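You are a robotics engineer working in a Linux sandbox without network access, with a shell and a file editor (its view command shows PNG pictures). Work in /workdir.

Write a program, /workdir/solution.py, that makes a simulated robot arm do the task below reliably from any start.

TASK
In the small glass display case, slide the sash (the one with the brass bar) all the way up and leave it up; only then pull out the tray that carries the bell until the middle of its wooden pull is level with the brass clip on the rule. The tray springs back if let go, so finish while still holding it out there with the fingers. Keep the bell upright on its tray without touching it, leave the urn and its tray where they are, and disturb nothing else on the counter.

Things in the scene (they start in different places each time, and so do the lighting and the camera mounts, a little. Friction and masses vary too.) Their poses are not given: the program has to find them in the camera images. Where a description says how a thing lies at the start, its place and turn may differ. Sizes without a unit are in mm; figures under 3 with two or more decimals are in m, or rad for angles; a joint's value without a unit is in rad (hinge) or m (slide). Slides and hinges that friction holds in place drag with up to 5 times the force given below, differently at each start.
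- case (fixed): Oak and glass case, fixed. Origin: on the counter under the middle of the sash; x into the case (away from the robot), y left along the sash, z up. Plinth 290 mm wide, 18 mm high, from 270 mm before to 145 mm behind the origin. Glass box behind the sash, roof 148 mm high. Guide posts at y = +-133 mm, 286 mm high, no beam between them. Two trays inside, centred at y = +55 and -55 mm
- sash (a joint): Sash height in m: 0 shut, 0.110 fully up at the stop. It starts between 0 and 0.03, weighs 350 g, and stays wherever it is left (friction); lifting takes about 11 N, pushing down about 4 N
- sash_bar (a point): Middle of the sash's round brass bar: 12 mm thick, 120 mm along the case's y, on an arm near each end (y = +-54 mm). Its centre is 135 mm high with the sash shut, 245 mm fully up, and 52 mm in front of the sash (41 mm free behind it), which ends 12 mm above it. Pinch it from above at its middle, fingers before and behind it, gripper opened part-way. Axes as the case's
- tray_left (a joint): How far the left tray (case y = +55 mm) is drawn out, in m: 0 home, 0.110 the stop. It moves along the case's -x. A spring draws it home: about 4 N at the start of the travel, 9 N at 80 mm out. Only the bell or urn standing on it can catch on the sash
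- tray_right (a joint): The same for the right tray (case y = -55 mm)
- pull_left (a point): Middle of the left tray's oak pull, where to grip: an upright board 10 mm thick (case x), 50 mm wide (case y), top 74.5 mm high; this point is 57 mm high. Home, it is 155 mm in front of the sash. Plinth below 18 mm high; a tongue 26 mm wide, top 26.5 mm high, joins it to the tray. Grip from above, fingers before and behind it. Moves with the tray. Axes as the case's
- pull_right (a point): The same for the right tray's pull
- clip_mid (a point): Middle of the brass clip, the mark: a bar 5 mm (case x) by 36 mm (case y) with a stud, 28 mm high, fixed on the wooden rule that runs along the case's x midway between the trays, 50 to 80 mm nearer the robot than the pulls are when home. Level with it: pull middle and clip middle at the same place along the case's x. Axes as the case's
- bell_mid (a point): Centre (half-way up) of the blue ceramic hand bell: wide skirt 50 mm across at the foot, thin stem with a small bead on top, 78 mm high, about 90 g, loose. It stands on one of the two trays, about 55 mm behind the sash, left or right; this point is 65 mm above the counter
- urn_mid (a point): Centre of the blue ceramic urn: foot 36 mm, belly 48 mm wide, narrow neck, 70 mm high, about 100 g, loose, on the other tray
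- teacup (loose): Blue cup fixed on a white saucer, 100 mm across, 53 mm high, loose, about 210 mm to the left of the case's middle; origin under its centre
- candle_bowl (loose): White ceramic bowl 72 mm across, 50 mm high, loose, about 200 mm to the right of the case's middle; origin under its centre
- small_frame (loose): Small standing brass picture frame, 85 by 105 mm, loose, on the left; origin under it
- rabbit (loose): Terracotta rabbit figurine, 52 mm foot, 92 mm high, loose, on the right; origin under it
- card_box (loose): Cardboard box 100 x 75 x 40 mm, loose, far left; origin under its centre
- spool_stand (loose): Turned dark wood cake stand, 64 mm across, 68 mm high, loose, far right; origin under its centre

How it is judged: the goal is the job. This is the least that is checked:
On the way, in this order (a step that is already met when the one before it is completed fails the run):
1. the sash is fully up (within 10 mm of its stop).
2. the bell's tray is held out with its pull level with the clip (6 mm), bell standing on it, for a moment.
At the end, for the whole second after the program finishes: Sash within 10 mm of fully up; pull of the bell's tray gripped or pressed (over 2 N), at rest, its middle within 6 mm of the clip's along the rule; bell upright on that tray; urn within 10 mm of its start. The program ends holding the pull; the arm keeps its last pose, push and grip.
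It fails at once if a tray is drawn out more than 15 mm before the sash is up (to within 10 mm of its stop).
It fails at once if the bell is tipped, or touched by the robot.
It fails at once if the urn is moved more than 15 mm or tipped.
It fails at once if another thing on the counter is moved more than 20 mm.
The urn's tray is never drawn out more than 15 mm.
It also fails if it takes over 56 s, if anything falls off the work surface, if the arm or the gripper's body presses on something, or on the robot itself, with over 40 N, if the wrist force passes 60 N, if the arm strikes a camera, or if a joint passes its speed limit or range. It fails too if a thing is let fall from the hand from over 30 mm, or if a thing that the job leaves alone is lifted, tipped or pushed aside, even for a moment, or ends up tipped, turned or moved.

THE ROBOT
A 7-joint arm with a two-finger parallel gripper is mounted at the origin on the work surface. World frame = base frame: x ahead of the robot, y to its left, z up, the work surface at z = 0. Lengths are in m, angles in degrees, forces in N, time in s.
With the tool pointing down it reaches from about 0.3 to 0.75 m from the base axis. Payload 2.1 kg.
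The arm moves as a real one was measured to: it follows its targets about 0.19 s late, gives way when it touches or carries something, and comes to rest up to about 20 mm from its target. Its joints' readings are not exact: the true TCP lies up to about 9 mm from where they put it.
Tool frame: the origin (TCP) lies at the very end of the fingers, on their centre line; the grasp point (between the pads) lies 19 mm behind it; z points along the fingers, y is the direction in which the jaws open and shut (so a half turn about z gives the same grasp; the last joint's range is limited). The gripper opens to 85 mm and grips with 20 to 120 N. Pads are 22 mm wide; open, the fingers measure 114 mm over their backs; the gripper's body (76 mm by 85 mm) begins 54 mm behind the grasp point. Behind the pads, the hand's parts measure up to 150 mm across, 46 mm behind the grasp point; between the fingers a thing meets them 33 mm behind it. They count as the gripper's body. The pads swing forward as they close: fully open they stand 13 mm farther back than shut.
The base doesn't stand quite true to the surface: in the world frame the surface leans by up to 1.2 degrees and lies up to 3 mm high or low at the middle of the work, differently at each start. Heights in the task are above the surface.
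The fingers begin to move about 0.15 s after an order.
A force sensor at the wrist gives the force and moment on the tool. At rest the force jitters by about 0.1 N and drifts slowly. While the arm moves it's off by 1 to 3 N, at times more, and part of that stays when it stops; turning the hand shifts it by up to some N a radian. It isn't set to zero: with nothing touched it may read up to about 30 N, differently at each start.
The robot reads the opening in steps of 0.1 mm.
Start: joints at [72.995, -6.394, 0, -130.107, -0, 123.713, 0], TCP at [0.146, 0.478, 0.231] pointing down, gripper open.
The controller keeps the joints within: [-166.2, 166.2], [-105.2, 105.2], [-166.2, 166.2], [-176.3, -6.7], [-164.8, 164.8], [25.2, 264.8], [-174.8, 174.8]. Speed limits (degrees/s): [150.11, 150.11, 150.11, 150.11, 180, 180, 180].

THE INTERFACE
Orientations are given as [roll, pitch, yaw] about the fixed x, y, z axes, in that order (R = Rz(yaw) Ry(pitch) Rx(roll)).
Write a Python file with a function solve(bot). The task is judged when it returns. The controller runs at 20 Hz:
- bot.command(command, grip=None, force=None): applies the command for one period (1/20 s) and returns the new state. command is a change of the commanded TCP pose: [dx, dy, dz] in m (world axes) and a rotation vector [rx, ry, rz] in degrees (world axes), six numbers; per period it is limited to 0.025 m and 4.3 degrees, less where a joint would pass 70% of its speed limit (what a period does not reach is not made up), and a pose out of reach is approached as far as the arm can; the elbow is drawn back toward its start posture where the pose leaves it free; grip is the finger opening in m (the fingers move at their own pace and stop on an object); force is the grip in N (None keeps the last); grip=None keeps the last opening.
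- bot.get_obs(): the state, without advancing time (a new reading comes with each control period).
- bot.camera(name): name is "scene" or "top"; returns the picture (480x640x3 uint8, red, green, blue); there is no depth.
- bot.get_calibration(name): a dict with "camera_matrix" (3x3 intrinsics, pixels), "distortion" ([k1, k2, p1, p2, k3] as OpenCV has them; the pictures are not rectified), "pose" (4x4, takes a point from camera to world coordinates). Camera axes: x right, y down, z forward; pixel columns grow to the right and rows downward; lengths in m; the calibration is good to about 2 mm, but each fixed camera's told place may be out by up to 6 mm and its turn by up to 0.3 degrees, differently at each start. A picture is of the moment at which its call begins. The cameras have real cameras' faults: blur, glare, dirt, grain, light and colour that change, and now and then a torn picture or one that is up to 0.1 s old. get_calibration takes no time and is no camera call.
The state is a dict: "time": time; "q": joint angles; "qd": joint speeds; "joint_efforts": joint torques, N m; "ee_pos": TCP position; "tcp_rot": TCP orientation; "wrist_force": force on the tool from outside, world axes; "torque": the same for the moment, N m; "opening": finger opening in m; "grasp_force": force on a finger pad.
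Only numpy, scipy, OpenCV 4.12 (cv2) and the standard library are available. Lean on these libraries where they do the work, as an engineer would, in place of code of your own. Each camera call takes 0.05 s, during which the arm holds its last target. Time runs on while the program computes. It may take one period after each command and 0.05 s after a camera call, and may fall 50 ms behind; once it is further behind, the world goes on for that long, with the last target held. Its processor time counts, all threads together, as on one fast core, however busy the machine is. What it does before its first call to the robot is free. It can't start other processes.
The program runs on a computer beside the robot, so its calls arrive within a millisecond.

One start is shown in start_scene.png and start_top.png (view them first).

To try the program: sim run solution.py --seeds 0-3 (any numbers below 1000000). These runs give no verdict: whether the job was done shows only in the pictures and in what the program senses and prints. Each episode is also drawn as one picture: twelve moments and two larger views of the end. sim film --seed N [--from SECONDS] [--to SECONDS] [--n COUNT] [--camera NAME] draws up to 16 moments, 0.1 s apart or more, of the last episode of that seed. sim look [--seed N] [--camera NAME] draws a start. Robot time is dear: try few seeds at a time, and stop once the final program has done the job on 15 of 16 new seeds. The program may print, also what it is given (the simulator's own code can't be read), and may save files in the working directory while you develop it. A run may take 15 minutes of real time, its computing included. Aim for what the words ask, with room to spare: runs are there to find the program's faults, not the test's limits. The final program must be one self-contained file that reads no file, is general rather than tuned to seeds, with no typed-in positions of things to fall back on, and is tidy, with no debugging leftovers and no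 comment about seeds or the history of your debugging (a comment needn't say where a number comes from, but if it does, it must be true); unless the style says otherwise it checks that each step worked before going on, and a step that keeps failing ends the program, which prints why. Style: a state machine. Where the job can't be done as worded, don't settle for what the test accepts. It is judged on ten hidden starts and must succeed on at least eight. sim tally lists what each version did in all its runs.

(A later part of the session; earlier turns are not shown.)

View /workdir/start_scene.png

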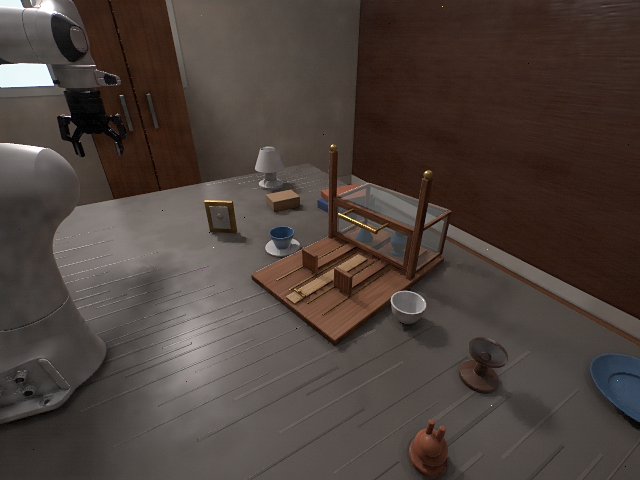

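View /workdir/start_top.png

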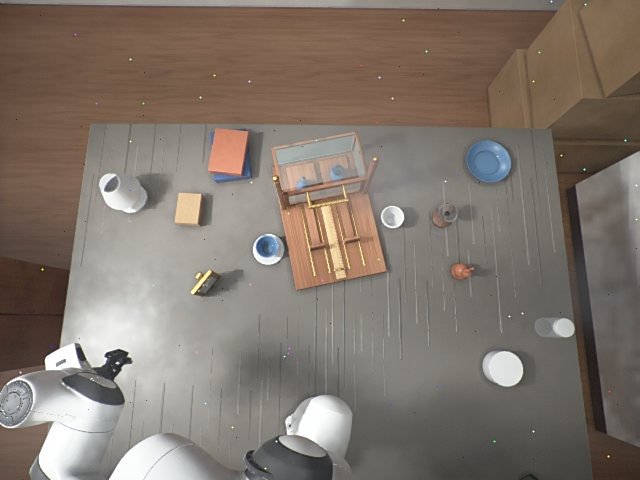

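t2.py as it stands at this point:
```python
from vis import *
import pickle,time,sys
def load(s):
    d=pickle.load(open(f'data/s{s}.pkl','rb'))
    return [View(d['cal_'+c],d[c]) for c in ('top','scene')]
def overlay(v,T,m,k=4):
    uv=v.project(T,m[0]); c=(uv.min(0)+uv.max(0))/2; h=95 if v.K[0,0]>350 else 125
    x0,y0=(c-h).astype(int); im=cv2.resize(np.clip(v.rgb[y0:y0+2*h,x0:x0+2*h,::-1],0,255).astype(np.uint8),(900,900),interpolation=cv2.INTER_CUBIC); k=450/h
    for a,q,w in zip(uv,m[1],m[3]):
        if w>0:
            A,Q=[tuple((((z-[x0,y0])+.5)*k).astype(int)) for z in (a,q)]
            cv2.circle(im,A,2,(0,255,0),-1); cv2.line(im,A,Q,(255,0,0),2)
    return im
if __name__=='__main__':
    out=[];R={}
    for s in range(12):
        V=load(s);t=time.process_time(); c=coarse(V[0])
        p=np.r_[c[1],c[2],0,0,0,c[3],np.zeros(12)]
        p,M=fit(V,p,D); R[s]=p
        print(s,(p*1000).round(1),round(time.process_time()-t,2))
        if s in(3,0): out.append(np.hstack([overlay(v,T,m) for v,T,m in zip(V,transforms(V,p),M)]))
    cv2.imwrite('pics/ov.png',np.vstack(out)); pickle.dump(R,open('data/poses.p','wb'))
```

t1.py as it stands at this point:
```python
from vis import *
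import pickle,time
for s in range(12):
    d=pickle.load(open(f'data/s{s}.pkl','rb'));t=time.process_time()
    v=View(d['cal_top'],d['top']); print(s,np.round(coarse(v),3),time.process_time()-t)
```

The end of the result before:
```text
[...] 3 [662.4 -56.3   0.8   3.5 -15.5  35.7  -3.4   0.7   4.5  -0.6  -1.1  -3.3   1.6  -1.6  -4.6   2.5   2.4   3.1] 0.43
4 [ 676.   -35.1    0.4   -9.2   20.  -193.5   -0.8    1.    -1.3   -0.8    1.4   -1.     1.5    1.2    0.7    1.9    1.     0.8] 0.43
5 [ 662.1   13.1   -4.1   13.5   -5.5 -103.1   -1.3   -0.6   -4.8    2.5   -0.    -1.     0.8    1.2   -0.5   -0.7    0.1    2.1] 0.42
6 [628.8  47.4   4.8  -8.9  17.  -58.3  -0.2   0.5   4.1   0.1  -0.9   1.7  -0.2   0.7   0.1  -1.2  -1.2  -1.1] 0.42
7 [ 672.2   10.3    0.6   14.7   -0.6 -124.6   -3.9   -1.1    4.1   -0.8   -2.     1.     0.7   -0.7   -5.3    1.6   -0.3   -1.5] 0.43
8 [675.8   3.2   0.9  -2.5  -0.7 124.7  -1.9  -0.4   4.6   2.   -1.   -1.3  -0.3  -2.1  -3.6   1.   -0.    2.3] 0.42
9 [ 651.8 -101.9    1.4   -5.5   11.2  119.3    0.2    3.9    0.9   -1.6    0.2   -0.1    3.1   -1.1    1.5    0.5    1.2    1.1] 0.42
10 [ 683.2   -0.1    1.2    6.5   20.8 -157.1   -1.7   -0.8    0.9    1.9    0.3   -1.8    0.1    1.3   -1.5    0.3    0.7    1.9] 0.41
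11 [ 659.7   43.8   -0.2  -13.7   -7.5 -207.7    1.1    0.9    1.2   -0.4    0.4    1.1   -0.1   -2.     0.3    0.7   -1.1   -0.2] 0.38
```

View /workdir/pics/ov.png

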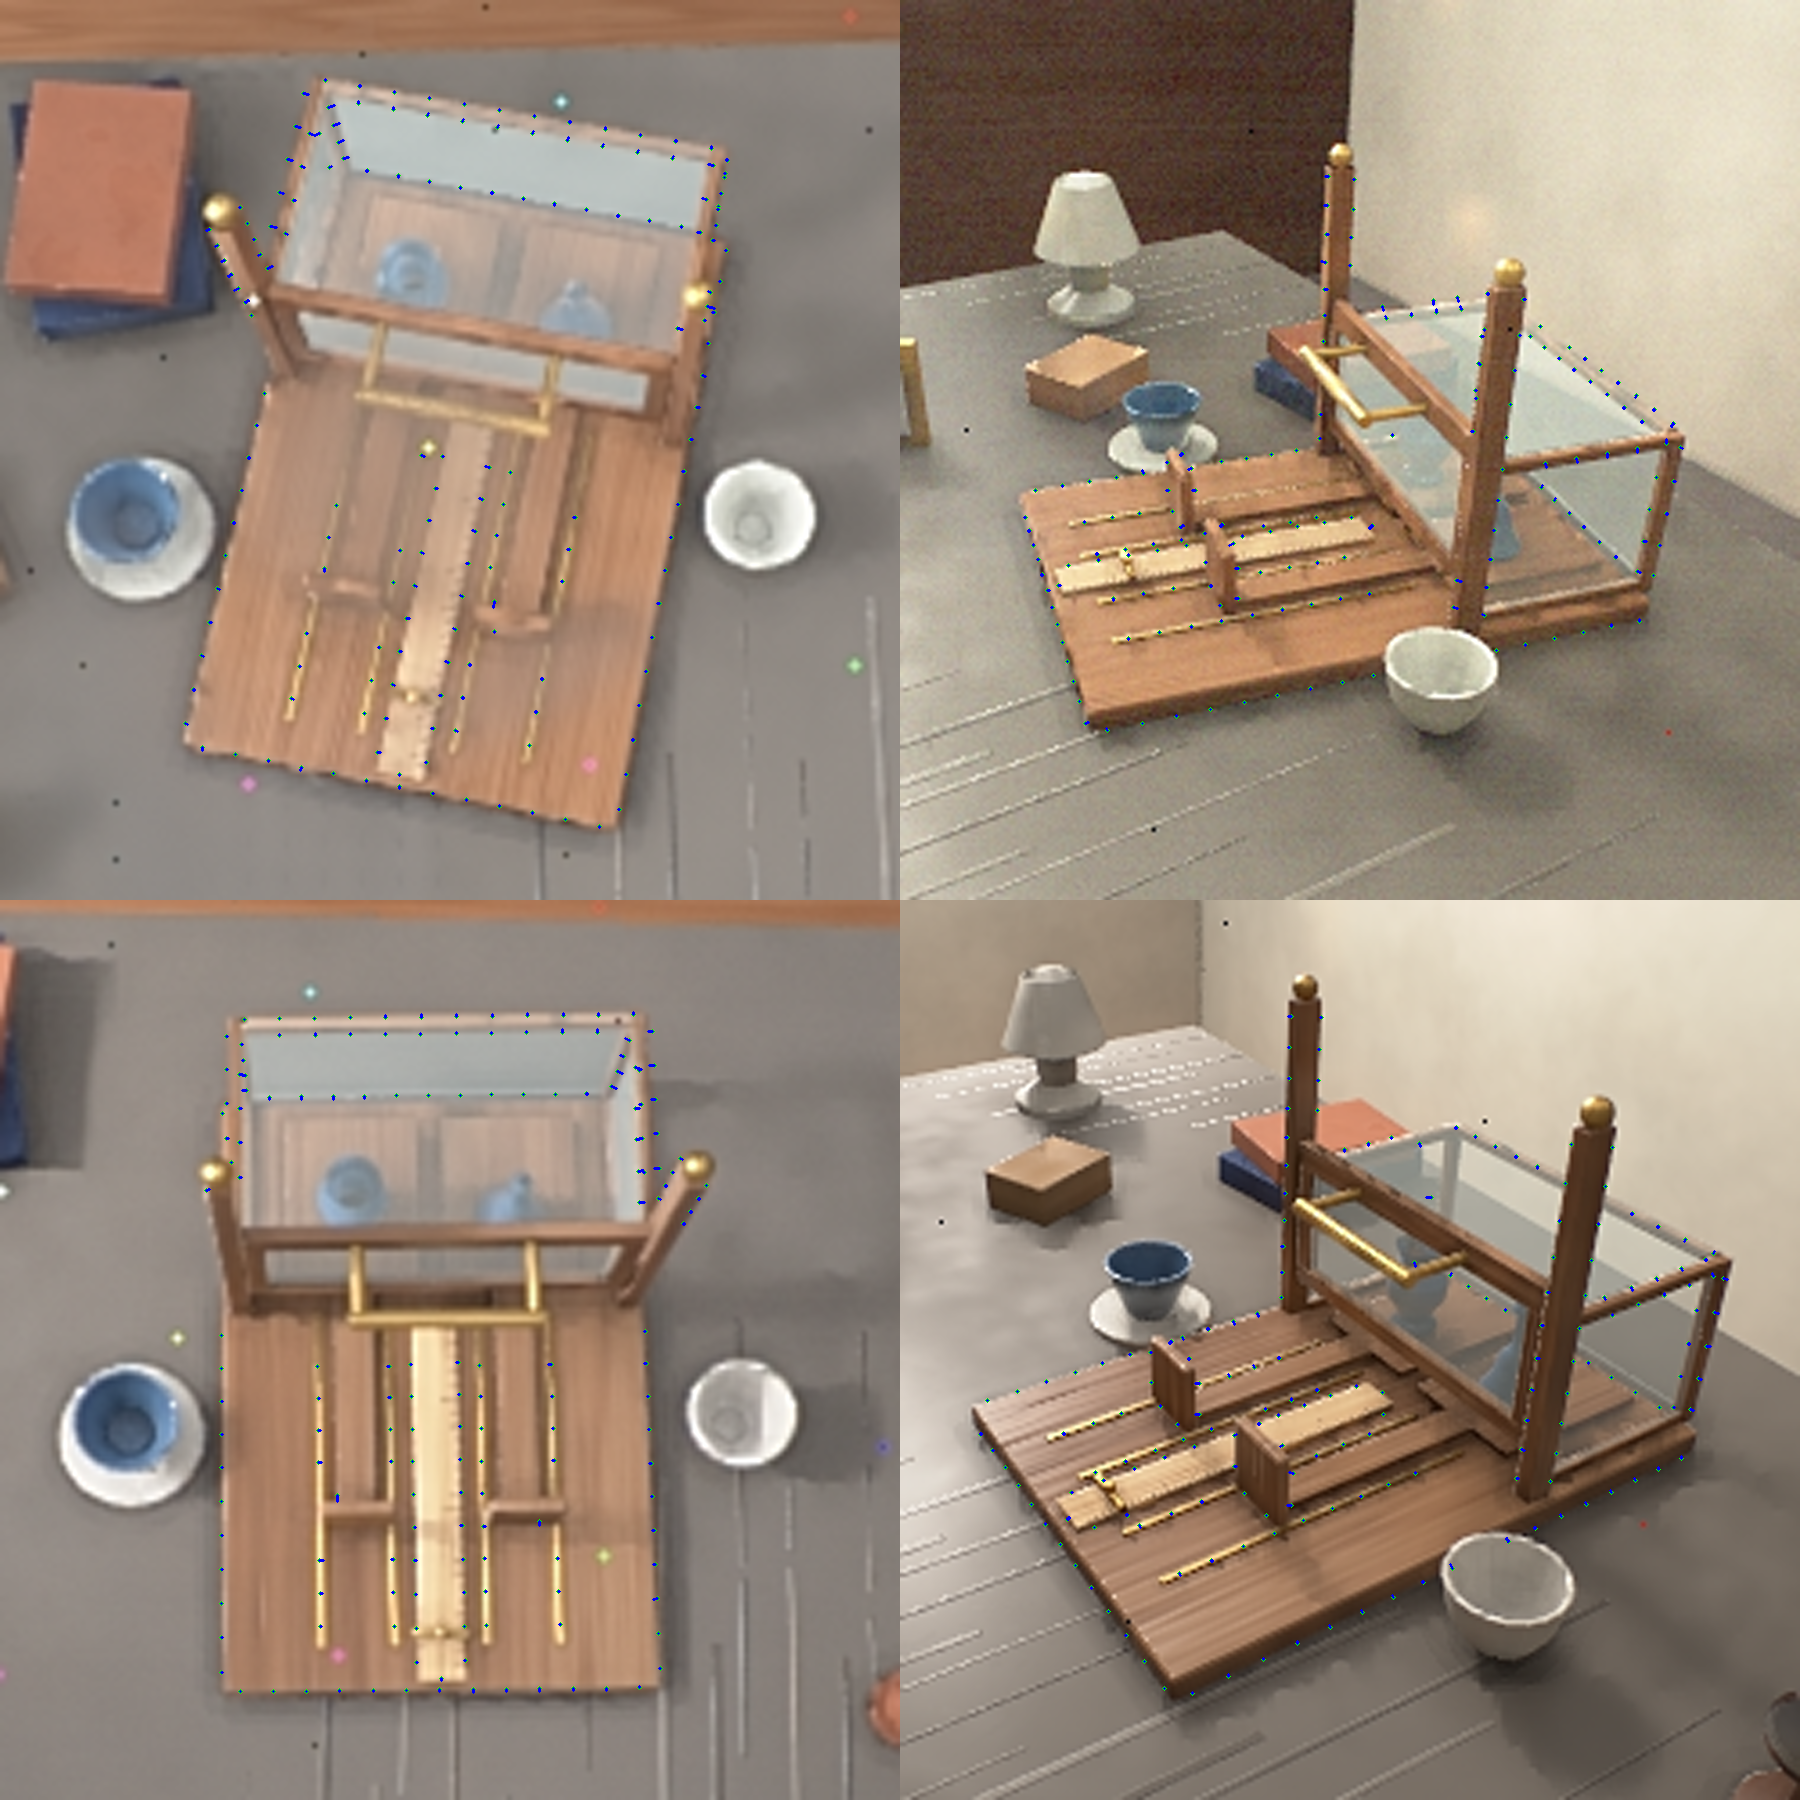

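```bash
cd /workdir; cat > t3.py <<'E'
from t2 import *
np.set_printoptions(linewidth=200,suppress=True)
R=pickle.load(open('data/poses.p','rb')); VV=[load(s) for s in range(12)]
keys=['ry','rz','rx0','rx1','px0','px1','py0','py1','bx','by','bz','bt','raily','railz']
D0=dict(D)
for it in range(7):
    MM_=[]
    for s in range(12):
        R[s],M=fit(VV[s],R[s],D,reaches=(2.5,1.5) if it<4 else (1.5,)); MM_.append(M)
    def res(s,p,Dd):
        r=[]
        for v,T,m in zip(VV[s],transforms(VV[s],p),MM_[s]):
            P=chunks(lines(Dd,m[4],0),m[5])[0][:,3]
            r.append(m[3]*((v.project(T,P)-m[1])*m[2]).sum(1)/.5)
        return np.r_[np.concatenate(r),p/SIG]
    H=np.eye(len(keys))/9;g=np.array([(D[k]-D0[k])/9 for k in keys]);rms=[]
    for s in range(12):
        r=res(s,R[s],D);w=1/np.sqrt(1+r**2);w[-18:]=1;rms.append(np.median(abs(r[r!=0]))/2)
        Jp=np.array([(res(s,R[s]+1e-5*e,D)-r)/1e-5 for e in np.eye(18)]).T*w[:,None]
        Jd=np.array([(res(s,R[s],{**D,k:D[k]+.001})-r)/.001 for k in keys]).T*w[:,None]
        Jd-=Jp@np.linalg.lstsq(Jp,Jd,rcond=None)[0]
        H+=Jd.T@Jd;g+=Jd.T@(r*w)
    for k,dx in zip(keys,-np.linalg.solve(H,g)): D[k]+=dx
    print({k:round(float(D[k]),1) for k in keys},np.mean(rms))
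for s in range(12): print((R[s]*1000).round(1))
print((np.mean(list(R.values()),0)*1000).round(1))
pickle.dump(R,open('data/poses.p','wb'))
# rectified strips
out=[]
for s in range(12):
    row=[]
    for v,T in zip(VV[s],transforms(VV[s],R[s])):
        g=np.stack(np.meshgrid(np.arange(-275,-140,.4),np.arange(45,-45,-.4),[27]),-1)[:,:,0]*MM
        im=np.clip(sample(v.rgb,v.project(T,g)),0,255).astype(np.uint8)[...,::-1].copy()
        for x in range(-270,-140,10): cv2.line(im,(int((x+275)/.4),0),(int((x+275)/.4),14 if x%50 else 28),(0,255,0))
        row.append(im)
    out.append(np.hstack(row))
cv2.imwrite('pics/strips.png',np.vstack([np.hstack(out[i:i+2]) for i in range(0,12,2)]))
E
OMP_NUM_THREADS=1 python3 t3.py
```

View /workdir/pics/strips.png

```text
{'ry': 15.2, 'rz': 24.7, 'rx0': -263.6, 'rx1': -18.3, 'px0': -7.4, 'px1': 9.1, 'py0': 126.7, 'py1': 140.2, 'bx': 147.8, 'by': 134.4, 'bz': 147.1, 'bt': 7.8, 'raily': 24.3, 'railz': 19.3} 0.24942811620096694
{'ry': 15.0, 'rz': 25.0, 'rx0': -263.3, 'rx1': -19.2, 'px0': -7.2, 'px1': 9.4, 'py0': 127.0, 'py1': 140.3, 'bx': 149.4, 'by': 134.0, 'bz': 146.4, 'bt': 7.8, 'raily': 24.2, 'railz': 19.2} 0.2013007865224856
{'ry': 15.0, 'rz': 25.1, 'rx0': -263.0, 'rx1': -19.4, 'px0': -7.2, 'px1': 9.6, 'py0': 127.2, 'py1': 140.4, 'bx': 150.4, 'by': 133.8, 'bz': 146.1, 'bt': 7.8, 'raily': 24.2, 'railz': 19.2} 0.1875309785869318
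{'ry': 15.0, 'rz': 25.2, 'rx0': -262.8, 'rx1': -19.4, 'px0': -7.2, 'px1': 9.8, 'py0': 127.4, 'py1': 140.5, 'bx': 151.1, 'by': 133.8, 'bz': 146.1, 'bt': 7.9, 'raily': 24.2, 'railz': 19.1} 0.17897762849802654
{'ry': 15.0, 'rz': 25.2, 'rx0': -262.7, 'rx1': -19.3, 'px0': -7.4, 'px1': 9.8, 'py0': 127.5, 'py1': 140.4, 'bx': 151.4, 'by': 133.7, 'bz': 146.2, 'bt': 7.9, 'raily': 24.2, 'railz': 19.1} 0.17675229646071436
{'ry': 15.0, 'rz': 25.2, 'rx0': -262.6, 'rx1': -19.2, 'px0': -7.5, 'px1': 9.9, 'py0': 127.6, 'py1': 140.4, 'bx': 151.6, 'by': 133.7, 'bz': 146.2, 'bt': 8.0, 'raily': 24.2, 'railz': 19.1} 0.17654723719423504
{'ry': 15.0, 'rz': 25.2, 'rx0': -262.5, 'rx1': -19.2, 'px0': -7.6, 'px1': 9.9, 'py0': 127.7, 'py1': 140.4, 'bx': 151.8, 'by': 133.7, 'bz': 146.3, 'bt': 8.0, 'raily': 24.2, 'railz': 19.2} 0.17501938438376227
[ 685.2   42.1    1.8    8.7    0.1 -220.6    1.8    0.1   -1.3   -3.5    0.1    1.1   -0.5    1.7    3.1   -1.2    0.9   -3.6]
[685.5   4.   -5.2   2.4  12.7 197.1   1.4  -2.3  -3.9   3.5   1.5  -0.5  -2.   -1.1   0.2   0.7  -1.    0.7]
[ 678.4    6.5    0.3   13.    -5.5 -187.1   -1.8    2.     2.    -2.6   -0.4   -0.2    2.1   -1.2   -1.9    1.4    1.3   -0.4]
[661.8 -54.7  -2.    2.6 -22.8  35.9  -3.2  -0.8   1.   -0.6  -2.8  -1.    0.8  -0.7  -4.2   0.5   1.5   0.1]
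[ 676.8  -32.5   -2.8   -3.7   11.3 -189.7   -1.1   -0.4   -5.7   -0.     0.7   -0.8    1.4    2.7    1.1    0.5    1.1    0.3]
[662.   14.9  -3.9  14.5  -1.  -98.8  -2.5  -0.5  -3.2   2.3  -0.   -2.4   1.1   0.5  -2.2   0.7   1.2   2.9]
[630.2  50.4   1.2   0.4   9.3 -55.8  -2.   -2.1  -0.4   0.7  -1.3  -0.7  -0.7   3.   -1.4  -0.7   0.6  -0.4]
[ 670.    10.1   -1.4   14.2   -9.9 -125.1   -3.3   -1.7   -0.8   -1.7   -2.     3.2    0.8    1.4   -3.2    0.3   -1.3   -3.8]
[675.3   5.2  -1.7  -3.6  -4.  124.2  -2.5  -2.8   1.8   0.9  -2.3  -0.3  -1.5  -0.8  -4.6   1.1   0.1  -0.9]
[ 652.5 -100.9   -1.7   -5.5    4.2  118.6   -0.2    2.8   -2.7   -1.3   -1.1    1.     3.    -0.3    1.3   -1.     0.8   -0.3]
[ 682.2    0.8   -1.2    7.7    9.7 -159.2   -1.3   -2.4   -3.6    1.2   -0.4   -0.1   -0.8    3.5   -0.4   -0.9    0.1   -0.8]
[ 661.3   47.4   -3.9   -9.5   -7.7 -207.1    0.1   -1.1   -1.9    0.1   -1.1    0.1   -0.6   -1.4   -1.2    0.7    0.4   -0.9]
[668.4  -0.6  -1.7   3.4  -0.3 -64.   -1.2  -0.8  -1.6  -0.1  -0.8  -0.1   0.3   0.6  -1.1   0.2   0.5  -0.6]
```

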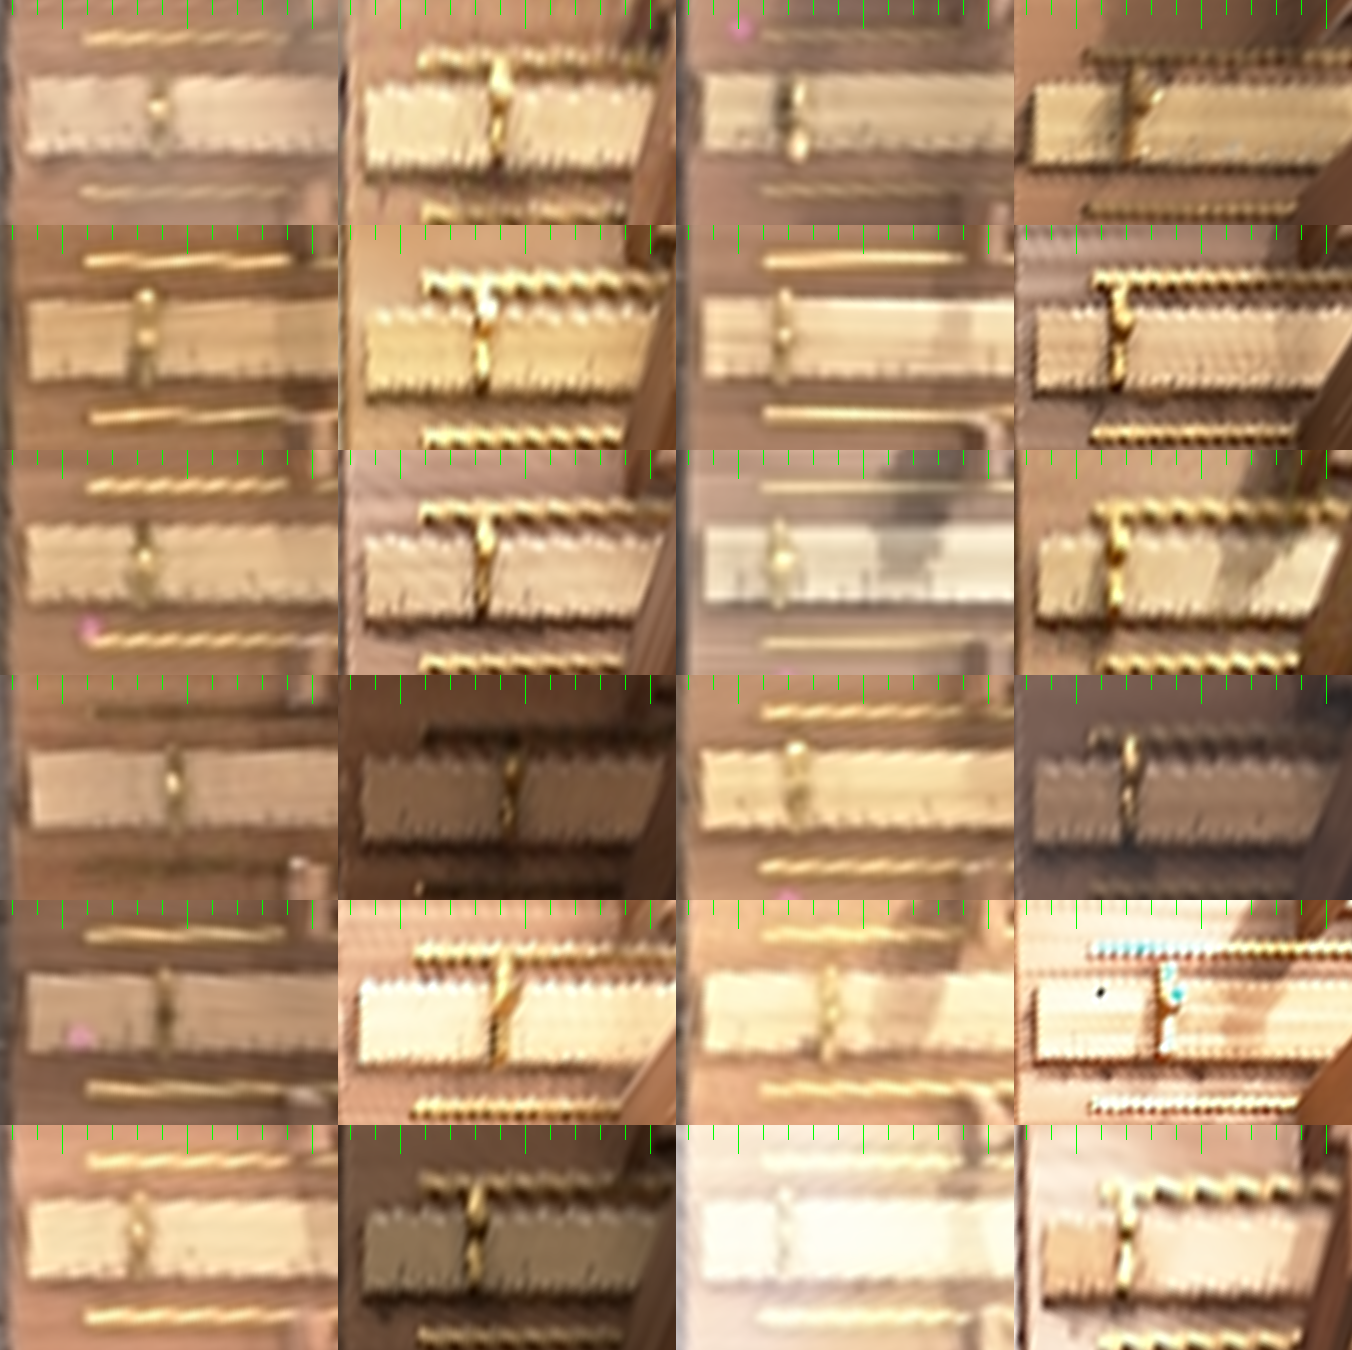

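```bash
cd /workdir; cat > t4.py <<'E'
from t2 import *
R=pickle.load(open('data/poses.p','rb')); VV=[load(s) for s in range(12)]
def u8(a): return np.clip(a,0,255).astype(np.uint8)[...,::-1].copy()
out=[]
for s in (1,3,8,9):
    v,T=VV[s][1],transforms(VV[s],R[s])[1]
    Y,Z=np.meshgrid(np.arange(150,-150,-.4),np.arange(200,0,-.4))
    im=u8(sample(v.rgb,v.project(T,np.dstack([0*Y-5,Y,Z])*MM)))
    for z in range(0,200,10): cv2.line(im,(365,int((200-z)/.4)),(375 if z%50 else 395,int((200-z)/.4)),(0,255,0))
    out.append(im)
cv2.imwrite('pics/sash.png',np.vstack([np.hstack(out[:2]),np.hstack(out[2:])]))
out=[]
for s in range(12):
    row=[]
    for i in (1,0):
      v,T=VV[s][i],transforms(VV[s],R[s])[i]; eye=np.linalg.inv(T)[:3,3]
      for k in (1,-1):
        c=np.array([55,55*k,65])*MM; d=eye-c;d/=np.linalg.norm(d); a=np.cross([0,0,1],d);a/=np.linalg.norm(a);b=np.cross(d,a)
        U,W=np.meshgrid(np.arange(-40,40,.5),np.arange(55,-55,-.5))
        uv=v.project(T,c+(U[...,None]*a+W[...,None]*b)*MM)
        f=sample(v.feat,uv)[...,1]
        im=u8(sample(v.rgb,uv)); im[::20,80]=(0,255,0)
        row.append(im)
    out.append(np.hstack(row))
cv2.imwrite('pics/obj.png',np.vstack([np.hstack(out[i:i+3]) for i in range(0,12,3)]))
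E
OMP_NUM_THREADS=1 python3 t4.py
```

View /workdir/pics/sash.png

View /workdir/pics/obj.png

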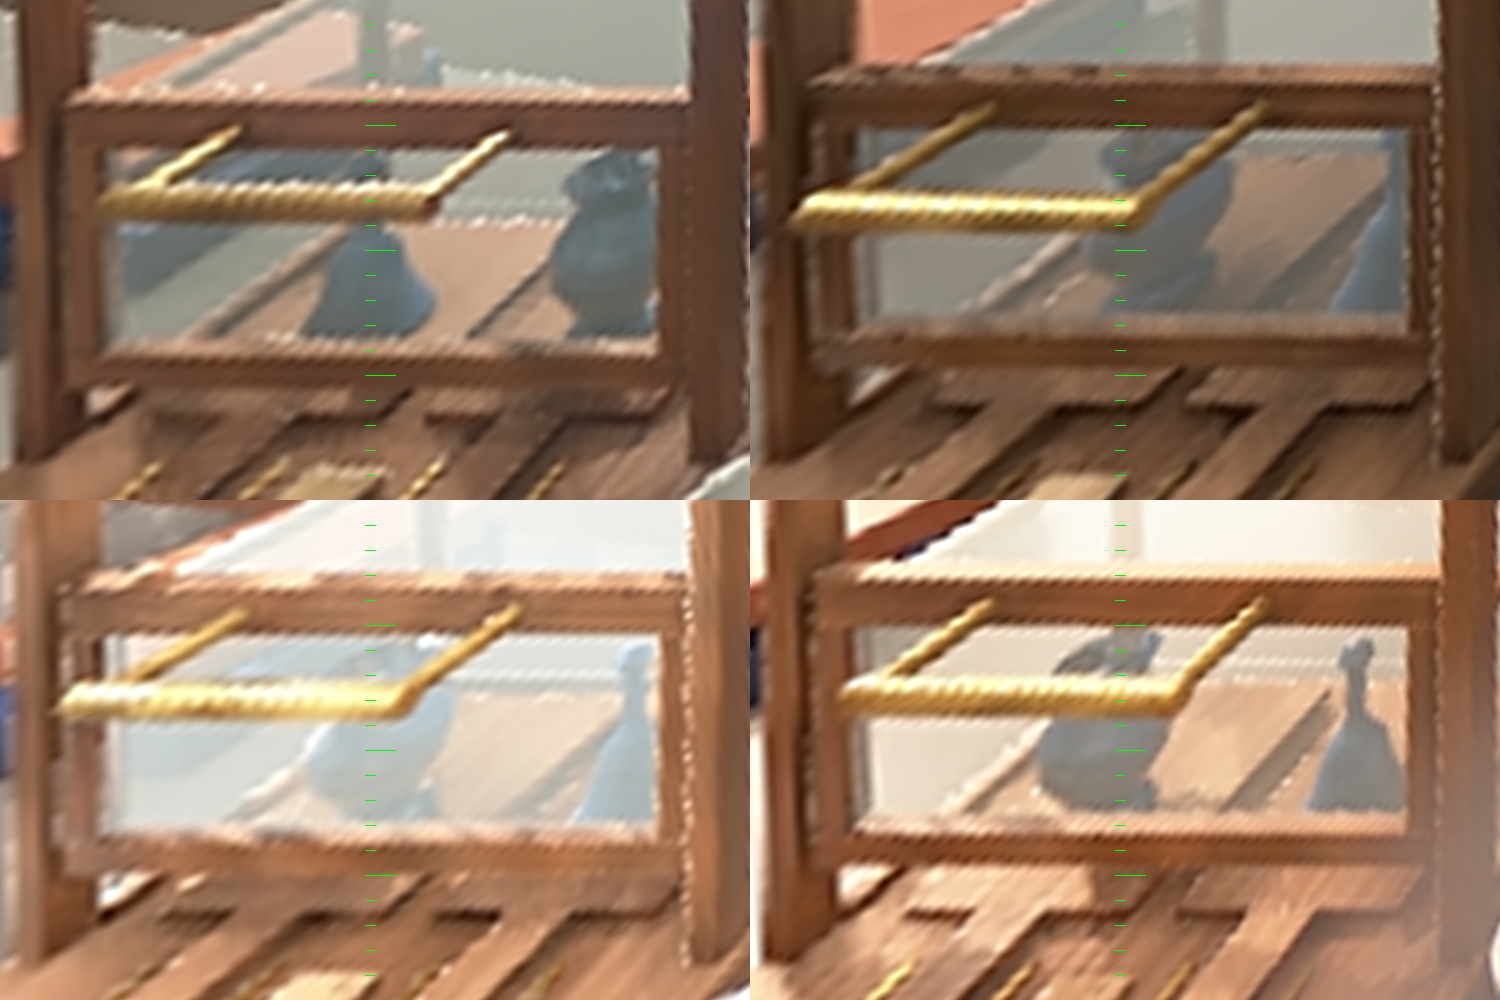

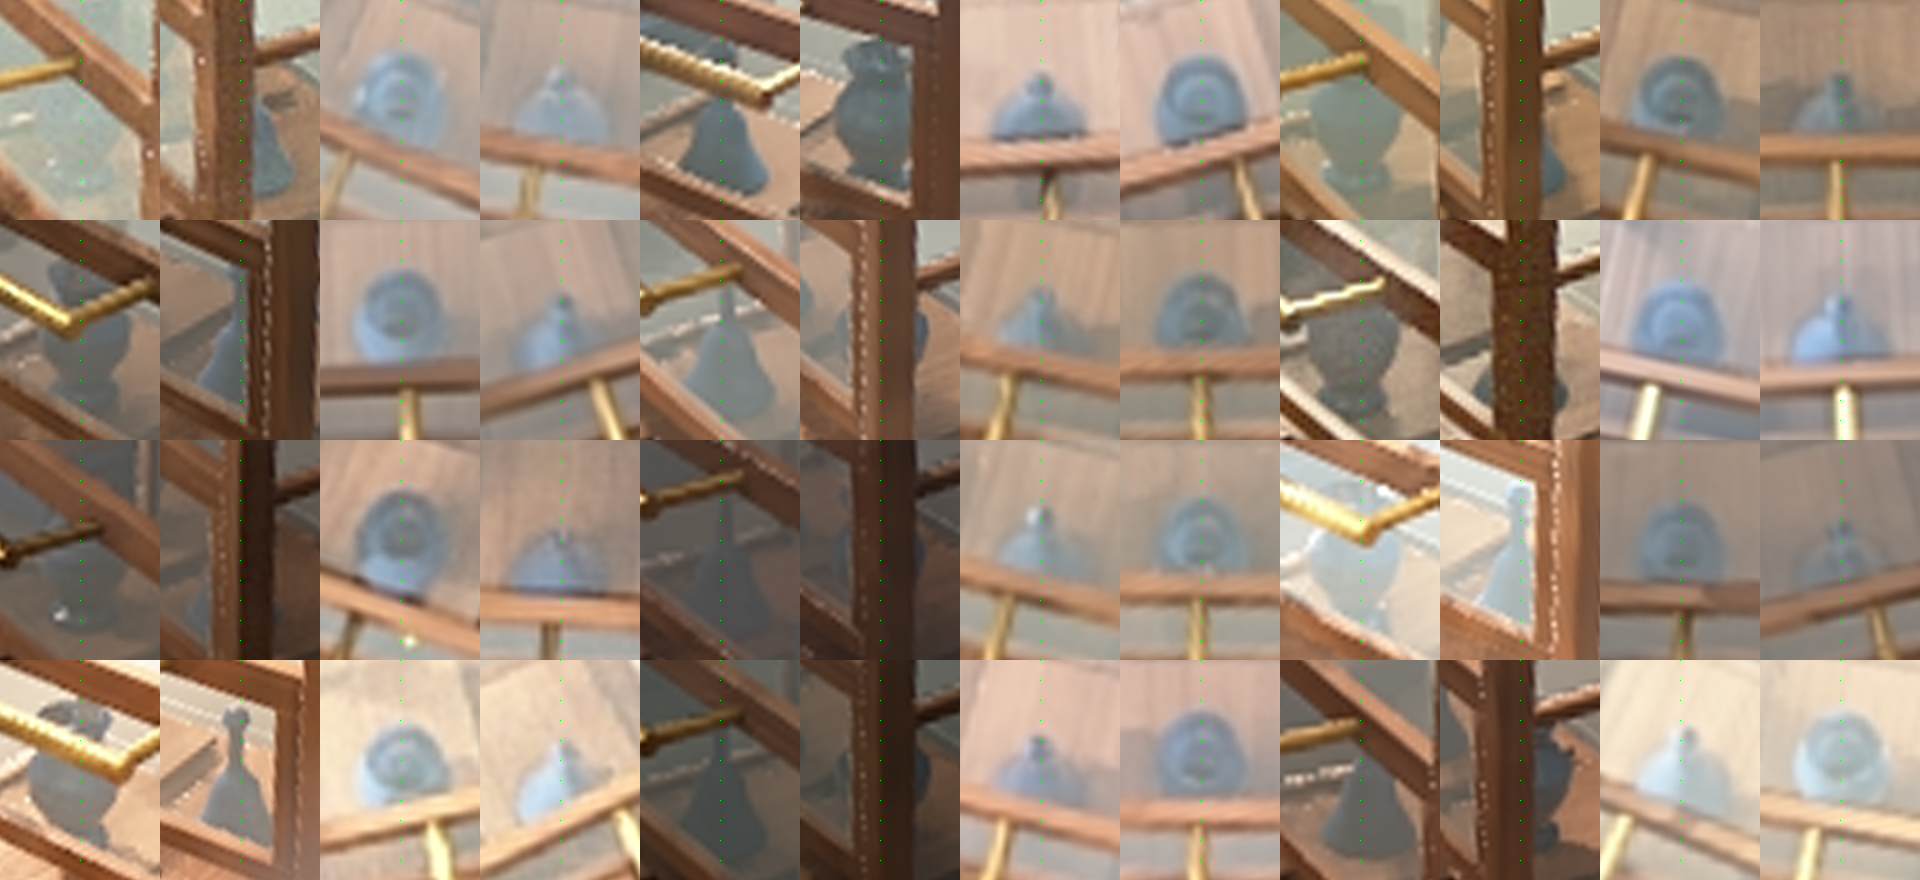

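```bash
cd /workdir; cat > part1.py <<'E'
"""Raise the display case's sash, then hold the bell's tray out level with the clip.

Both cameras are fitted to an edge model of the case; the sash, the clip, the bell
and the tray are then measured in the case's own frame.  A state machine (Job) does
the work and checks each step by touch and by sight.  Units: m, rad, N, s.
"""
import itertools

import cv2
import numpy as np
from scipy.optimize import least_squares
from scipy.spatial.transform import Rotation

cv2.setNumThreads(1)
MM = 1e-3
X, Y, Z = np.eye(3)


class StepFailed(Exception):
    """A step's check did not pass."""


# ---------------------------------------------------------------- the case, in its own frame

def box(x0, x1, y0, y1, z0, z1):
    """Lowest and highest corner of a box given in mm."""
    return np.sort(np.array([[x0, y0, z0], [x1, y1, z1]], float), axis=0) * MM


SIDES = (1, -1)                       # left, right
SASH_TRAVEL = 0.110
BAR = np.array([-52, 0, 135]) * MM    # with the sash shut
PULL_X, TRAY_Y, TRAY_TOP, PULL_TOP = -0.155, 0.055, 0.0265, 0.0745
ORNAMENT_X = 0.055
CLIP_TRAVEL = (0.050, 0.080)

FRAME = [box(-270, 145, -145, 145, 0, 18),            # plinth
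         box(-262.5, -19, -15, 15, 18, 25),           # rule
         box(144, 152, -134, 134, 138, 146)]          # back rail of the roof
for k in SIDES:
    FRAME += [box(-7.5, 10, k * 127.5, k * 140.5, 18, 270),    # guide post
              box(10, 152, k * 126, k * 134, 138, 146),        # side rail of the roof
              box(144, 152, k * 126, k * 134, 18, 146)]        # back corner
RUNNERS = [box(-240, -40, y, y, 19, 19) for y in (79, 31, -31, -79)]
PULLS = {k: box(-160, -150, k * 30, k * 80, 24, 74.5) for k in SIDES}
SASH_RAILS = [box(-5, 5, -125, 125, 127, 147), box(-5, 5, -125, 125, 30, 42)]
SASH_BAR_AXIS = box(-52, -52, -60, 60, 135, 135)
SASH_PARTS = SASH_RAILS + [box(-58, -46, -60, 60, 129, 141)]
for k in SIDES:
    SASH_PARTS += [box(-5, 5, k * 111, k * 125, 30, 147), box(-52, 0, k * 50, k * 58, 131, 139)]

# Outlines as (height above the tray, radius).
BELL = np.array([(0, 25), (8, 22), (20, 16), (32, 12), (40, 8), (44, 4), (66, 3.5), (72, 6), (78, 3)]) * MM
URN = np.array([(0, 18), (5, 16), (9, 10), (20, 21), (32, 24), (45, 20), (55, 12), (62, 13), (70, 18)]) * MM


def solids(sash):
    """Every opaque box, with the sash at the given height."""
    return FRAME + list(PULLS.values()) + [b + sash * Z for b in SASH_PARTS]


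def outline(b, eye):
    """The edges of a box that bound it as seen from eye."""
    facing = np.array([eye < b[0], eye > b[1]])
    edges = []
    for (u, v), i, j in itertools.product(((0, 1), (1, 2), (2, 0)), (0, 1), (0, 1)):
        if facing[i, u] != facing[j, v]:
            edge = b.copy()
            edge[:, u], edge[:, v] = b[i, u], b[j, v]
            edges.append(edge)
    return edges


def pieces(edges, length=0.022, samples=7):
    """Cut edges into short pieces: an array (piece, sample, xyz)."""
    out = []
    for a, b in edges:
        n = int(np.linalg.norm(b - a) / length)
        t = (np.arange(n * samples) + 0.5).reshape(n, samples, 1) / max(n * samples, 1)
        out.append(a + t * (b - a))
    return np.concatenate(out)


def hidden(eye, points, boxes):
    """Which points have a box between themselves and eye."""
    boxes, points = np.array(boxes), points[..., None, :]
    ray = eye - points + 1e-12
    t0, t1 = (boxes[:, 0] + 2e-4 - points) / ray, (boxes[:, 1] - 2e-4 - points) / ray
    enter, leave = np.minimum(t0, t1).max(-1), np.maximum(t0, t1).min(-1)
    return ((leave > enter) & (leave > 0)).any(-1)


def rigid(p):
    """4x4 pose from a shift and a rotation vector."""
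    pose = np.eye(4)
    pose[:3, :3], pose[:3, 3] = Rotation.from_rotvec(p[3:]).as_matrix(), p[:3]
    return pose


def grid(xs, ys, z):
    """Points of a level plane: an array (x, y, xyz)."""
    return np.stack(np.meshgrid(xs, ys, [z], indexing="ij"), -1)[:, :, 0]


# ---------------------------------------------------------------- seeing

class View:
    """One fixed camera, its latest picture, and its pose relative to the case."""

    def __init__(self, name, calibration):
        self.name = name
        self.matrix, self.distortion = calibration["camera_matrix"], calibration["distortion"]
        self.told_pose = calibration["pose"]
        self.place(np.eye(4))

    def place(self, case_pose, correction=np.zeros(6)):
        in_case = np.linalg.inv(case_pose) @ self.told_pose @ rigid(correction)
        self.eye, self.axes = in_case[:3, 3], in_case[:3, :3]

    def capture(self, bot, count):
        """Average some frames into log brightness, warmth and greenness."""
        rgb = sum(bot.camera(self.name).astype(np.float32) for _ in range(count)) / count
        mix = np.array([[1 / 3, 1 / 3, 1 / 3], [1.5, 0, -1.5], [-0.75, 1.5, -0.75]])
        self.image = cv2.transform(cv2.log(rgb + 12), mix)

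    def project(self, points):
        local = (points.reshape(-1, 3) - self.eye) @ self.axes
        pixels, _ = cv2.projectPoints(local, np.zeros(3), np.zeros(3), self.matrix, self.distortion)
        return pixels.reshape(points.shape[:-1] + (2,))

    def sample(self, pixels):
        flat = pixels.reshape(-1, pixels.shape[-2], 2).astype(np.float32)
        values = cv2.remap(self.image, flat, None, cv2.INTER_CUBIC, borderMode=cv2.BORDER_REPLICATE)
        return values.reshape(pixels.shape[:-1] + (3,))

    def strength(self, bits, offsets, brass=False):
        """How strongly a colour step (or a thin brass line) runs along each piece, at
        each sideways offset in pixels.  Also the pieces' middles and normals."""
        pixels = self.project(bits)
        along = pixels[:, -1] - pixels[:, 0]
        length = np.linalg.norm(along, axis=1, keepdims=True)
        normal = along[:, ::-1] * [1, -1] / length

        def colour(shift):
            return self.sample(pixels[:, None] + (offsets + shift)[:, None, None] * normal[:, None, None]).mean(2)

        if brass:
            score = 0.7 * (colour(0) - (colour(1.5) + colour(-1.5)) / 2).sum(-1)
        else:
            score = np.linalg.norm(colour(0.75) - colour(-0.75), axis=-1)
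        return score * (length > 2.5), pixels.mean(1), normal

    def match(self, edges, reach, obstacles, brass=False):
        """Find visible model edges in the picture: model points, pixels, normals, weights."""
        bits = pieces(edges)
        bits = bits[~hidden(self.eye, bits, obstacles).any(1)]
        offsets = np.arange(-reach, reach + 0.01, 0.125)
        score, middle, normal = self.strength(bits, offsets, brass)
        peaks = np.zeros_like(score)
        peaks[:, 1:-1] = score[:, 1:-1] * (score[:, 1:-1] >= np.maximum(score[:, 2:], score[:, :-2]))
        best = (peaks * np.exp(-0.5 * (offsets / reach) ** 2)).argmax(1)
        height = peaks[np.arange(len(best)), best]
        weight = np.minimum(height / 0.25, 1) * (height > 0.05)
        return bits.mean(1), middle + offsets[best, None] * normal, normal, weight


def rough_case_pose(top):
    """x, y, yaw of the case, from its oak plinth against the counter as seen from above."""
    cell, half, lead = 0.005, 44, 0.16
    xs, ys = np.arange(0.15, 0.95, cell), np.arange(-0.55, 0.55, cell)
    top.place(np.eye(4))
    warmth = cv2.GaussianBlur(top.sample(top.project(grid(xs, ys, 0.018)))[..., 1], (0, 0), 0.7)
    span = np.arange(-half, half + 1) * cell
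    dx, dy = np.meshgrid(span, span, indexing="ij")
    found = []
    for yaw in np.radians(np.arange(-45, 46, 2)):
        c, s = np.cos(yaw), np.sin(yaw)
        x, y = c * dx + s * dy - lead, c * dy - s * dx
        plinth = (x > -0.27) & (abs(y) < 0.145)
        window = (x > -0.30) & (x < -0.02) & (abs(y) < 0.175)
        score = cv2.matchTemplate(warmth, np.float32(plinth), cv2.TM_CCOEFF_NORMED, mask=np.float32(window))
        score[~np.isfinite(score)] = 0
        i, j = np.unravel_index(score.argmax(), score.shape)
        found.append((score[i, j], xs[i + half] + lead * c, ys[j + half] + lead * s, yaw))
    return max(found)[1:]


def locate_case(views):
    """Fit the case's pose and each camera's small mounting error to the case's edges."""
    x, y, yaw = rough_case_pose(views[0])
    p = np.r_[x, y, 0, 0, 0, yaw, np.zeros(6 * len(views))]
    spread = np.r_[1, 1, 0.003, 0.012, 0.012, 1, np.tile([0.003] * 3 + [0.0025] * 3, len(views))]
    obstacles = solids(0.015)

    def place(p):
        for view, correction in zip(views, p[6:].reshape(-1, 6)):
            view.place(rigid(p[:6]), correction)

    def misses(p, matches):
        place(p)
        return [((view.project(points) - pixels) * normal).sum(1)
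                for view, (points, pixels, normal, _) in zip(views, matches)]

    def cost(p, matches, scale):
        r = np.concatenate([miss * m[3] for miss, m in zip(misses(p, matches), matches)]) / 0.5
        return np.r_[np.sign(r) * scale * np.sqrt(np.log1p((r / scale) ** 2)), p / spread]

    for reach in (5, 4, 3, 2, 1.5, 1.5):
        place(p)
        matches = []
        for view in views:
            edges = [e for b in FRAME + list(PULLS.values()) for e in outline(b, view.eye)]
            both = view.match(edges, reach, obstacles), view.match(RUNNERS, reach, obstacles, brass=True)
            matches.append([np.concatenate(part) for part in zip(*both)])
        p = least_squares(cost, p, x_scale=0.01, max_nfev=6, args=(matches, max(reach / 2, 1))).x
    agreement = min(np.mean((abs(miss) < 0.6) & (m[3] > 0)) for miss, m in zip(misses(p, matches), matches))
    print(f"case at {np.round(p[:3], 3)}, turned {np.degrees(p[5]):.1f} deg, {agreement:.0%} of edges agree")
    if agreement < 0.45:
        raise StepFailed("the case's edges do not fit the pictures")
    return rigid(p[:6])


def slide_score(view, edges, shifts, obstacles, brass=False):
    """Total edge strength of a moving part, for each of its possible shifts."""
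    bits = pieces(edges)
    bits = (bits + shifts[:, None, None]).reshape(-1, *bits.shape[1:])
    score = view.strength(bits, np.zeros(1), brass)[0][:, 0]
    score = np.tanh(score / 0.5) * ~hidden(view.eye, bits.mean(1), obstacles)
    return score.reshape(len(shifts), -1).sum(1)


def sash_height(scene, low, high):
    """Height of the sash, from its rails and its brass bar."""
    heights = np.arange(low, high, 0.5 * MM)
    eye = scene.eye - heights.mean() * Z
    rails = [e for b in SASH_RAILS for e in outline(b, eye)]
    shifts = heights[:, None] * Z
    score = slide_score(scene, rails, shifts, FRAME) + 2 * slide_score(scene, [SASH_BAR_AXIS], shifts, FRAME, True)
    return heights[score.argmax()]


def clip_travel(views):
    """How far the clip lies from the pulls' home: the narrow mark across the plain rule."""
    step, gap = 0.25 * MM, 26
    travel = np.arange(CLIP_TRAVEL[0] - 0.003 - gap * step, CLIP_TRAVEL[1] + 0.003 + gap * step, step)
    scores = []
    for view in views:
        strip = view.sample(view.project(grid(PULL_X - travel, np.arange(-11, 12) * MM, 0.028)))
        here, before, behind = strip[gap:-gap], strip[:-2 * gap], strip[2 * gap:]
        unlike = here - np.clip(here, np.minimum(before, behind), np.maximum(before, behind))
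        score = np.linalg.norm(unlike * [0.6, 1, 1], axis=-1).mean(1)
        scores.append(cv2.GaussianBlur(score[None], (0, 0), 1.5 * MM / step)[0])
    travel = travel[gap:-gap]
    each = [travel[s.argmax()] for s in scores]
    print("clip at", np.round(np.array(each) / MM, 1), "mm by each camera")
    total = sum(s / np.median(s) for s in scores)
    if total.max() < 2 * np.median(total):
        raise StepFailed("the clip does not stand out on the rule")
    return travel[sum(s / s.max() for s in scores).argmax()] if np.ptp(each) < 0.004 else travel[total.argmax()]


def likeness(view, shape, side, sash):
    """Best correlation of the blue patch on a tray with the silhouette of a turned shape."""
    cell, play = 1.5 * MM, 4
    centre = np.array([ORNAMENT_X, side * TRAY_Y, 0.065])
    span = np.arange(-28, 29) * cell
    points = centre + grid(span, span, 0)
    seen = ~hidden(view.eye, points, solids(sash) + [b + sash * Z + 3 * MM * np.array([-X, X]) for b in SASH_RAILS])
    blue = -view.sample(view.project(points))[..., 1]
    ray = (view.eye - points) / (view.eye - points)[..., 2:]
    inside = np.zeros(blue.shape, bool)
    for height in np.linspace(0, shape[-1, 0], 30):
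        cut = points + ray * (TRAY_TOP + height - centre[2]) - centre
        inside |= np.hypot(cut[..., 0], cut[..., 1]) < np.interp(height, *shape.T)
    model = cv2.GaussianBlur(np.float32(inside), (0, 0), 1.5)
    return max(np.corrcoef(np.roll(model, shift, (0, 1))[seen], blue[seen])[0, 1]
               for shift in itertools.product(range(-play, play + 1), repeat=2))


def bell_side(top, sash):
    """+1 if the bell stands on the left tray and the urn on the right, -1 if the other way round."""
    lean = [likeness(top, BELL, k, sash) - likeness(top, URN, k, sash) for k in SIDES]
    print("more bell than urn, left and right:", np.round(lean, 3))
    if abs(lean[0] - lean[1]) < 0.03:
        raise StepFailed("cannot tell the bell from the urn")
    return SIDES[int(np.argmax(lean))]
E
cat > t5.py <<'E'
from part1 import *
import pickle,time,sys
class B:
    def __init__(s,d): s.d={c:list(d[c]) for c in('top','scene')}
    def camera(s,c): return s.d[c].pop(0)
for s in range(12):
    d=pickle.load(open(f'data/s{s}.pkl','rb')); b=B(d); t=time.process_time()
    V=[View(c,d['cal_'+c]) for c in('top','scene')]
    for v in V: v.capture(b,6)
    print('--',s);locate_case(V); t1=time.process_time(); h=sash_height(V[1],-.004,.036); c=clip_travel(V); k=bell_side(V[0],h)
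    print(round(h*1e3,1),round(c*1e3,1),k,t1-t,time.process_time()-t1)
E
OMP_NUM_THREADS=1 python3 t5.py
```

```text
-- 0
case at [0.685 0.042 0.002], turned -12.6 deg, 67% of edges agree
clip at [56.5 56. ] mm by each camera
more bell than urn, left and right: [-0.16   0.029]
14.0 56.3 -1 0.5832883790000001 0.07883043999999995
-- 1
case at [ 0.686  0.004 -0.005], turned 11.3 deg, 76% of edges agree
clip at [76.8 74.3] mm by each camera
more bell than urn, left and right: [ 0.08  -0.113]
13.5 75.8 1 0.556385028 0.07660988899999999
-- 2
case at [0.678 0.007 0.001], turned -10.7 deg, 74% of edges agree
clip at [61.5 62.5] mm by each camera
more bell than urn, left and right: [-0.093  0.048]
19.0 62.0 -1 0.5531073959999999 0.075876198
-- 3
case at [ 0.662 -0.055 -0.002], turned 2.1 deg, 70% of edges agree
clip at [78.3 79.5] mm by each camera
more bell than urn, left and right: [-0.144  0.082]
20.5 78.8 -1 0.5722426199999999 0.07519252800000009
-- 4
case at [ 0.677 -0.032 -0.003], turned -10.8 deg, 78% of edges agree
clip at [62.8 62.3] mm by each camera
more bell than urn, left and right: [ 0.049 -0.116]
28.5 62.5 1 0.5450970390000003 0.07084544499999978
-- 5
case at [ 0.662  0.015 -0.004], turned -5.7 deg, 80% of edges agree
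clip at [80.3 81.3] mm by each camera
more bell than urn, left and right: [-0.065  0.056]
16.0 80.8 -1 0.5548684370000001 0.076395679
-- 6
case at [0.631 0.05  0.001], turned -3.1 deg, 58% of edges agree
clip at [48.5 50.5] mm by each camera
more bell than urn, left and right: [-0.107  0.106]
7.5 49.8 -1 0.5275221960000005 0.07631134900000003
-- 7
case at [ 0.669  0.008 -0.001], turned -7.2 deg, 62% of edges agree
clip at [71.8 72.5] mm by each camera
more bell than urn, left and right: [ 0.05  -0.101]
25.0 72.3 1 0.5583115190000001 0.07213602599999991
-- 8
case at [ 0.676  0.005 -0.002], turned 7.1 deg, 75% of edges agree
clip at [54.3 56.3] mm by each camera
more bell than urn, left and right: [-0.05   0.094]
17.5 54.8 -1 0.541746507 0.07213330600000045
-- 9
case at [ 0.653 -0.101 -0.002], turned 6.8 deg, 63% of edges agree
clip at [59.8 63. ] mm by each camera
more bell than urn, left and right: [-0.023  0.175]
22.5 60.5 -1 0.5524119550000002 0.07200839500000011
-- 10
case at [ 0.683  0.001 -0.001], turned -9.1 deg, 75% of edges agree
clip at [64.5 64.8] mm by each camera
more bell than urn, left and right: [ 0.095 -0.151]
24.0 64.5 1 0.5596325709999999 0.0759419380000006
-- 11
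case at [ 0.662  0.048 -0.004], turned -11.9 deg, 64% of edges agree
clip at [76.8 76. ] mm by each camera
more bell than urn, left and right: [ 0.031 -0.129]
15.0 76.5 1 0.5429333279999993 0.0709530040000006
```

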